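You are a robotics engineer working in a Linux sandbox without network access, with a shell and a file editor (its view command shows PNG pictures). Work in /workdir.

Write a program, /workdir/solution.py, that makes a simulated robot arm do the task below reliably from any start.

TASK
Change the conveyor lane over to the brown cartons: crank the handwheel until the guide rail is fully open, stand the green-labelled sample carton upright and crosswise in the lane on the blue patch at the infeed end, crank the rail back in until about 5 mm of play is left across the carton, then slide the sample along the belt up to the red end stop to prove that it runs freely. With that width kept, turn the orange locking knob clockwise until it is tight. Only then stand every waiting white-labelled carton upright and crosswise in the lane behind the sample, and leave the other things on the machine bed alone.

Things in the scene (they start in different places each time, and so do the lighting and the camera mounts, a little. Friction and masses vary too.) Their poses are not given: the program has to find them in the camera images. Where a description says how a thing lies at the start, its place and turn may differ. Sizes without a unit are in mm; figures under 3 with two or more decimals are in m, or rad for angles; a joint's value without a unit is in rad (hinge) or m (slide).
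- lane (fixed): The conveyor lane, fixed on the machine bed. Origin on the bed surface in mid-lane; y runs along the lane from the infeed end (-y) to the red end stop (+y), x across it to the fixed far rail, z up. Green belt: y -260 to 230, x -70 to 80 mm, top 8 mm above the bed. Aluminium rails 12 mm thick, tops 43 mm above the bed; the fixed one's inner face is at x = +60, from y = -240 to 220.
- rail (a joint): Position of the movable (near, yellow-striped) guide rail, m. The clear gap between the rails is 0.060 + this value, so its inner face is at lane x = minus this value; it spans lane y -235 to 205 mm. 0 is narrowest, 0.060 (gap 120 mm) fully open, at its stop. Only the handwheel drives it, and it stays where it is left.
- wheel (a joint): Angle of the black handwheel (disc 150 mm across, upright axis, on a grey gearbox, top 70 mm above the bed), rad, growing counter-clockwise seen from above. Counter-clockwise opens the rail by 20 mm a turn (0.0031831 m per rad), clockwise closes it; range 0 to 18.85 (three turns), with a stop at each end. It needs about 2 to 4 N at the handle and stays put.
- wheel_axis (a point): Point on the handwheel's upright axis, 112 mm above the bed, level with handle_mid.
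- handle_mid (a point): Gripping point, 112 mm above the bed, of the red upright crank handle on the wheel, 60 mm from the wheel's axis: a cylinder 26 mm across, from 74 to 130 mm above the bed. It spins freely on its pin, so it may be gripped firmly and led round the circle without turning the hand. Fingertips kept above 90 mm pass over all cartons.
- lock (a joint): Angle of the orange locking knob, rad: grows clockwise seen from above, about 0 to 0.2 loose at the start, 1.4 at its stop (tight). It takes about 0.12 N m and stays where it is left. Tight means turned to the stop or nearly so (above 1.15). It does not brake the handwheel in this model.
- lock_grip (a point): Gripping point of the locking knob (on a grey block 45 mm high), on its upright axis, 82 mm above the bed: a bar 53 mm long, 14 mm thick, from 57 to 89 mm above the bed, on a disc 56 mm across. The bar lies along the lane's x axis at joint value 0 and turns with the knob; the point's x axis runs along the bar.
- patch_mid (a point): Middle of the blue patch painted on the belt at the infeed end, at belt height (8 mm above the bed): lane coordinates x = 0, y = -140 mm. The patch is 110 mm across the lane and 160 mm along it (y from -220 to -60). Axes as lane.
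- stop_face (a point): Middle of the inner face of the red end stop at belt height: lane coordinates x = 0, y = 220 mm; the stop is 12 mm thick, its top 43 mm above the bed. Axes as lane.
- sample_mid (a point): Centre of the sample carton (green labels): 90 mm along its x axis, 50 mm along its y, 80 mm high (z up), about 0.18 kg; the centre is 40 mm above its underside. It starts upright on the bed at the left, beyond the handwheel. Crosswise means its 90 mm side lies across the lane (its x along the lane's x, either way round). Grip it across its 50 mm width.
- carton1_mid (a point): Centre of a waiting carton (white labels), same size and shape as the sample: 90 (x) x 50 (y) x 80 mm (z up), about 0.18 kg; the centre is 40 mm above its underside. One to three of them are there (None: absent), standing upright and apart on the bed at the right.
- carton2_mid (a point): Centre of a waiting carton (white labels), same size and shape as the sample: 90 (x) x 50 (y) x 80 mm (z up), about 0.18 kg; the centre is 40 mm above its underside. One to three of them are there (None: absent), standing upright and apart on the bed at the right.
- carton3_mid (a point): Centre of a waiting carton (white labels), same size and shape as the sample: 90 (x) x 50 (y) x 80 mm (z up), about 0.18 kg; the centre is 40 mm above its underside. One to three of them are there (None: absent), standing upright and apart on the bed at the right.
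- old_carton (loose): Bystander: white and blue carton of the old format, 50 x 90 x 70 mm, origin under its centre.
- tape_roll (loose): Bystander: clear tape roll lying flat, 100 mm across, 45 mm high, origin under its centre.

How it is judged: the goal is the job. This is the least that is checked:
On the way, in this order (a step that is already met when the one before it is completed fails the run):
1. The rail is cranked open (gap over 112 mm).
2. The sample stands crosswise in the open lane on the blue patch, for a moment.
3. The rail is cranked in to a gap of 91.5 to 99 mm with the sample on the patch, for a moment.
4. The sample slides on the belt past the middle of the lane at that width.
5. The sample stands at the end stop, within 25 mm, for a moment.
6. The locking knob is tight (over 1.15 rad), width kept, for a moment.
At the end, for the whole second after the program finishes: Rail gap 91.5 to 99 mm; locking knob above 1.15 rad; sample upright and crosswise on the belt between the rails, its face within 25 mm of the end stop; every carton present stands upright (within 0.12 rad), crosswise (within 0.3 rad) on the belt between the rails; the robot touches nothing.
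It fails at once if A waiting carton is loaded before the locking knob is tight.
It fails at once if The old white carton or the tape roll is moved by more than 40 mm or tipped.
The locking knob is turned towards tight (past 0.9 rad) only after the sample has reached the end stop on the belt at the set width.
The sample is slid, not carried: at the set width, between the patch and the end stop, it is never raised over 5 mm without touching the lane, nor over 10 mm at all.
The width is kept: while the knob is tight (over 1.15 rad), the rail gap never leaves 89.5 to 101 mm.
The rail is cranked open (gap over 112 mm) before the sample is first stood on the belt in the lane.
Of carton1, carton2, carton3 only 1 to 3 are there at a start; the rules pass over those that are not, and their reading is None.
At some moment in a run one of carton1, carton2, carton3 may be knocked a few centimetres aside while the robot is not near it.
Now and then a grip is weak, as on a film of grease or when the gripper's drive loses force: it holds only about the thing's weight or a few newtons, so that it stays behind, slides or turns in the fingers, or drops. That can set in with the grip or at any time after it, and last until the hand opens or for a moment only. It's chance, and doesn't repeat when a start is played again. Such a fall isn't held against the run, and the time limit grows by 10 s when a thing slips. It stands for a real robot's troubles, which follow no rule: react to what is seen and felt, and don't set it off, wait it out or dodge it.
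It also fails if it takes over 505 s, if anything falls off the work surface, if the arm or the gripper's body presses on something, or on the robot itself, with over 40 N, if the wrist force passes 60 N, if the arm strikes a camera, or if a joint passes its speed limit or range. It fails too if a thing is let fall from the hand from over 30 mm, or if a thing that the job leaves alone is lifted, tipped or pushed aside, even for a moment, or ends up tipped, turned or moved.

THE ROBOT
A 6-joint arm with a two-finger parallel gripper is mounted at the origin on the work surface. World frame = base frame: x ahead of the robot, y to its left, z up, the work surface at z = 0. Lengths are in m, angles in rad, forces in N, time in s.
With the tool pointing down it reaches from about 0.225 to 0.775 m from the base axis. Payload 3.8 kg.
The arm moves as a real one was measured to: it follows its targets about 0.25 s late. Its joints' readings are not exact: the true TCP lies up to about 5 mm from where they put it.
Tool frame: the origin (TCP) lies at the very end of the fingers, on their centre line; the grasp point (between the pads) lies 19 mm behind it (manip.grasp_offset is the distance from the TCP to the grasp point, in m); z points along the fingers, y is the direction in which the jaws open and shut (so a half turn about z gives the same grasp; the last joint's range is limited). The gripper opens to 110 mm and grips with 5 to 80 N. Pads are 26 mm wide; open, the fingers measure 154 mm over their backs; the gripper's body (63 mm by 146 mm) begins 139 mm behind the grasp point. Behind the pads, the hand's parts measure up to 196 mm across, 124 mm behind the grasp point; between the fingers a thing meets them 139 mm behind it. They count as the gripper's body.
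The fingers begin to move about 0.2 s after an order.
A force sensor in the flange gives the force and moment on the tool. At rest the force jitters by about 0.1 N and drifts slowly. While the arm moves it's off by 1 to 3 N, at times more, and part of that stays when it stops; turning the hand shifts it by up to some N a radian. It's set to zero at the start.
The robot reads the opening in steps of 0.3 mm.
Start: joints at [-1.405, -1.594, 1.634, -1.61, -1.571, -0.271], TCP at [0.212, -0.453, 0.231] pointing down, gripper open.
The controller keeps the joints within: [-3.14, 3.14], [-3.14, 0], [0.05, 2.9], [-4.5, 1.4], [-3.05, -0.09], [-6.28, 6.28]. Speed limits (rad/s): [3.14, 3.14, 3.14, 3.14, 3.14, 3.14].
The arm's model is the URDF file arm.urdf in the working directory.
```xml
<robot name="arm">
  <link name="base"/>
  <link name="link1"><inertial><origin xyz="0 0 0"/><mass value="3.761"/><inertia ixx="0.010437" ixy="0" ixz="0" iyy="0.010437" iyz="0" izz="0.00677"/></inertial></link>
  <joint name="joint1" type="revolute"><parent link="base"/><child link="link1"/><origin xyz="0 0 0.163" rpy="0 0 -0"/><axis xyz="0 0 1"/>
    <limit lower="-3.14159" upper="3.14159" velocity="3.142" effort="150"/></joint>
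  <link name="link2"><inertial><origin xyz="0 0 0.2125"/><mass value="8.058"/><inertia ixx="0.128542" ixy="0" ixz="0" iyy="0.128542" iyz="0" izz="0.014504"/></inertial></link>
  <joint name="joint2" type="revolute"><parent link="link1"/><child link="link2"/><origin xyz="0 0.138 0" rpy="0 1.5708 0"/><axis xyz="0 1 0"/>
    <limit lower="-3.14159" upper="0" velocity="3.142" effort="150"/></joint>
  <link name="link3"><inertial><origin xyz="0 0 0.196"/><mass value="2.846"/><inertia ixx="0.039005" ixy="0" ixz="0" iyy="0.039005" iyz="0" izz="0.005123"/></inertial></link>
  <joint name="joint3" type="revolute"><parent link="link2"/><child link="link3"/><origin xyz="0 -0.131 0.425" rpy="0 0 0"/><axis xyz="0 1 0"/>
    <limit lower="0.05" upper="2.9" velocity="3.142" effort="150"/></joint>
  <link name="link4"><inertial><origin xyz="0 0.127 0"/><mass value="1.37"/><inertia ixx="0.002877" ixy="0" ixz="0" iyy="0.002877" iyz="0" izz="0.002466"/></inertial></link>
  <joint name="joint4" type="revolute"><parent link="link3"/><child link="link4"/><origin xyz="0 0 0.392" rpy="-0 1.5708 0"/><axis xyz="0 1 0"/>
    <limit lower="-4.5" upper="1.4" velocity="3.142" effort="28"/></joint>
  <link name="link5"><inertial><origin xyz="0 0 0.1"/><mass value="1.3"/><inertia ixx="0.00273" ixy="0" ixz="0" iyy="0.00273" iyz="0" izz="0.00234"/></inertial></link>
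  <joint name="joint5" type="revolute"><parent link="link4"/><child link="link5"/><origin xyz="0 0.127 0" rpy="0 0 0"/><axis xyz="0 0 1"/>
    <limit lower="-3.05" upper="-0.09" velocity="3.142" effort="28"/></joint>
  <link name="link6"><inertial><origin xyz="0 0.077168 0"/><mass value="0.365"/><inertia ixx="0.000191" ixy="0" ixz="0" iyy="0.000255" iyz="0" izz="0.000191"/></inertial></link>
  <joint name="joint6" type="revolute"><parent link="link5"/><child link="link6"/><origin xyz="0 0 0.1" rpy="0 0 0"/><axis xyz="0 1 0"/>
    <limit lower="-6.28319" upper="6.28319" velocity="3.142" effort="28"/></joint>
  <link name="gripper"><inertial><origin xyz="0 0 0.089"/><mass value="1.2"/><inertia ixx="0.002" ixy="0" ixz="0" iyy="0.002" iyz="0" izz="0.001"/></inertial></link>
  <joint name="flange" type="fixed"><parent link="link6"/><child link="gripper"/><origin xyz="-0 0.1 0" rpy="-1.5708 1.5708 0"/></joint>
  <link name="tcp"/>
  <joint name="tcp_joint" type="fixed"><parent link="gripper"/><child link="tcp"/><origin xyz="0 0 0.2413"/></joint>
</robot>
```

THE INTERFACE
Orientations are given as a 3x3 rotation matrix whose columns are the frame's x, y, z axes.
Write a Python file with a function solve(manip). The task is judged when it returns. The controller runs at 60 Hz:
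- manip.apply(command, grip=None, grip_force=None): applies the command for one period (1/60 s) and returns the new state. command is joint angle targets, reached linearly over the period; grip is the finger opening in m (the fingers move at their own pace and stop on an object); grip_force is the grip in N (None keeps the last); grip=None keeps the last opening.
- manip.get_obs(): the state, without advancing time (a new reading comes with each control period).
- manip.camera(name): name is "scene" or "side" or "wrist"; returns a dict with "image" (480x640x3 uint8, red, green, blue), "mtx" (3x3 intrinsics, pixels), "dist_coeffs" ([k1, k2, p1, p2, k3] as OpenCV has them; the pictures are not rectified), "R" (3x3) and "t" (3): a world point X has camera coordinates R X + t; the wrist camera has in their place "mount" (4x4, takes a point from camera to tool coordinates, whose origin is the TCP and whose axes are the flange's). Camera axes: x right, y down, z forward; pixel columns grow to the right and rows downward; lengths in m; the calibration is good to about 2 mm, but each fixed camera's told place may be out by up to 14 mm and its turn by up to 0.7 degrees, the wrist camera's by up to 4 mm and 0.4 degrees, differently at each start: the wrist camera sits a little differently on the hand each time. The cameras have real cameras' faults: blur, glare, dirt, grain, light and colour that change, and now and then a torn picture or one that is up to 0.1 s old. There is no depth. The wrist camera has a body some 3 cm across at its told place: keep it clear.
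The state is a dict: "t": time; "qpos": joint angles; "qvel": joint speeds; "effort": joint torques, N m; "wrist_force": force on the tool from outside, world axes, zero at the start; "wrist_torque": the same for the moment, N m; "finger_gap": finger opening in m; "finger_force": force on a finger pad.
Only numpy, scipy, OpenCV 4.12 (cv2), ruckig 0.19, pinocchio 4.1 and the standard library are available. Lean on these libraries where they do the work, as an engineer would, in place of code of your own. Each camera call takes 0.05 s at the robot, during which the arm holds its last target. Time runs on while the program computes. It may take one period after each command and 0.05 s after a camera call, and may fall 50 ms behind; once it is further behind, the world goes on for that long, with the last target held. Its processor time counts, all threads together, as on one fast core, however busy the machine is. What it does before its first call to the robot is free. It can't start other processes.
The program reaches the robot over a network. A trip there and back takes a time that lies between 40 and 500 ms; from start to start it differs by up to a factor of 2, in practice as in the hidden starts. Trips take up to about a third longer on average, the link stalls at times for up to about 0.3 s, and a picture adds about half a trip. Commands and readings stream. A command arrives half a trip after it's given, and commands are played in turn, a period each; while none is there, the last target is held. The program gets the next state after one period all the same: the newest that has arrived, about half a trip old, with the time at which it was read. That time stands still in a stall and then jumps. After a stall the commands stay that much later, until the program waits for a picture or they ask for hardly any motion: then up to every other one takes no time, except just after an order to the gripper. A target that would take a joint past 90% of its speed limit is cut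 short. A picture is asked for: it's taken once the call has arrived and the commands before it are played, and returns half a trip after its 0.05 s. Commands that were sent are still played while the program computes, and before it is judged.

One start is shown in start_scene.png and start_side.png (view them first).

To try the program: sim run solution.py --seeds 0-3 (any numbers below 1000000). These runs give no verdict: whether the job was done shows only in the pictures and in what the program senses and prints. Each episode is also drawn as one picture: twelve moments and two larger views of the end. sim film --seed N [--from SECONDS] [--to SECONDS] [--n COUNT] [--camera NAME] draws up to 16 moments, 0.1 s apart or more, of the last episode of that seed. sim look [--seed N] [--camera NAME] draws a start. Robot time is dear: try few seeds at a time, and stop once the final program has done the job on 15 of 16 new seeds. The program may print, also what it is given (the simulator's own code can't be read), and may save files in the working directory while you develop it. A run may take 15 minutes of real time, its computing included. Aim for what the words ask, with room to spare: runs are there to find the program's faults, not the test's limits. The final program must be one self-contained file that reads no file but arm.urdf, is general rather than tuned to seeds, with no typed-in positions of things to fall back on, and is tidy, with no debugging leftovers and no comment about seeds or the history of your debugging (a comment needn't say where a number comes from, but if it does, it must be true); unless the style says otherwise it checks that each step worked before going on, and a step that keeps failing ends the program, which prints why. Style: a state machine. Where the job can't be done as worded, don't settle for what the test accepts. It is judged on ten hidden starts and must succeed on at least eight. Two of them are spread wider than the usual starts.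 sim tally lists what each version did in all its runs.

View /workdir/start_scene.png

View /workdir/start_side.png

```bash
cd /workdir; ls -la; sim --help; sim run --help; sim look --help; sim film --help; nproc; python3 --version
```

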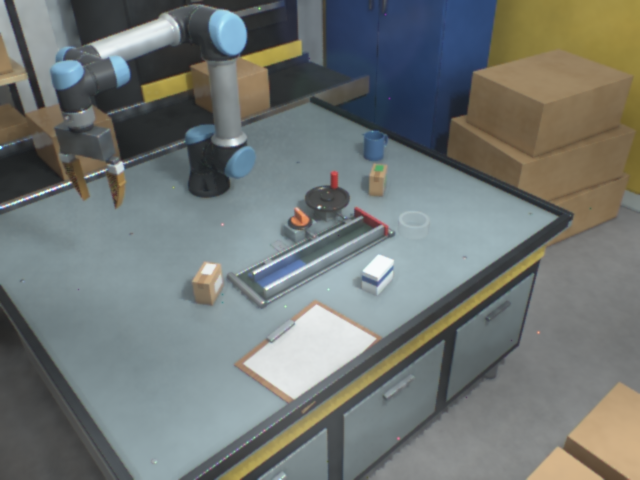

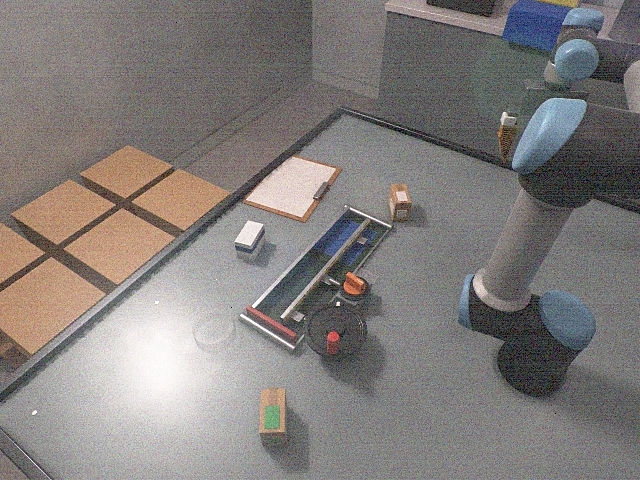

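```text
total 1024
drwxr-xr-x  3 agent agent   4096 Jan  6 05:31 .
drwxr-xr-x 23 root  root    4096 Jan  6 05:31 ..
-rw-r--r--  1 agent agent   2853 Jan  1  1970 arm.urdf
drwxr-xr-x  2 agent agent   4096 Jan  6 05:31 pics
-rw-r--r--  1 agent agent 311077 Jan  1  1970 start_scene.png
-rw-r--r--  1 agent agent 718417 Jan  1  1970 start_side.png
usage: sim [-h] {run,look,film,tally} ...

positional arguments:
  {run,look,film,tally}

options:
  -h, --help            show this help message and exit
usage: sim run [-h] [--seeds SEEDS] [--film] program

positional arguments:
  program

options:
  -h, --help     show this help message and exit
  --seeds SEEDS
  --film
usage: sim look [-h] [--seed SEED] [--camera CAMERA]

options:
  -h, --help       show this help message and exit
  --seed SEED
  --camera CAMERA
usage: sim film [-h] [--seed SEED] [--from START] [--to STOP] [--n N]
                [--camera CAMERA]

options:
  -h, --help       show this help message and exit
  --seed SEED
  --from START
  --to STOP
  --n N
  --camera CAMERA
4
Python 3.13.15
```

```bash
cd /workdir; ls pics; for s in 1 2 3 4 5 6; do sim look --seed $s; done; sim look --seed 1 --camera wrist; ls pics; sim tally; python3 -c "import cv2,scipy,ruckig,pinocchio;print(cv2.__version__,scipy.__version__)"; python3 -c "import matplotlib"
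```

```text
picture: /workdir/pics/look_1.png
picture: /workdir/pics/look_2.png
picture: /workdir/pics/look_3.png
picture: /workdir/pics/look_4.png
picture: /workdir/pics/look_5.png
picture: /workdir/pics/look_6.png
picture: /workdir/pics/look_7.png
look_1.png
look_2.png
look_3.png
look_4.png
look_5.png
look_6.png
look_7.png
no runs yet
4.12.0 1.16.1
Traceback (most recent call last):
  File "<string>", line 1, in <module>
    import matplotlib
ModuleNotFoundError: No module named 'matplotlib'
```

```bash
cd /workdir; python3 -c "
import cv2,numpy as np
ims=[cv2.imread(f'pics/look_{i}.png') for i in range(1,8)]
print([i.shape for i in ims])
cv2.imwrite('m.png',np.vstack([np.hstack(ims[0:3]),np.hstack(ims[3:6])]))"
```

View /workdir/m.png

View /workdir/pics/look_7.png

```text
[(480, 640, 3), (480, 640, 3), (480, 640, 3), (480, 640, 3), (480, 640, 3), (480, 640, 3), (480, 640, 3)]
```

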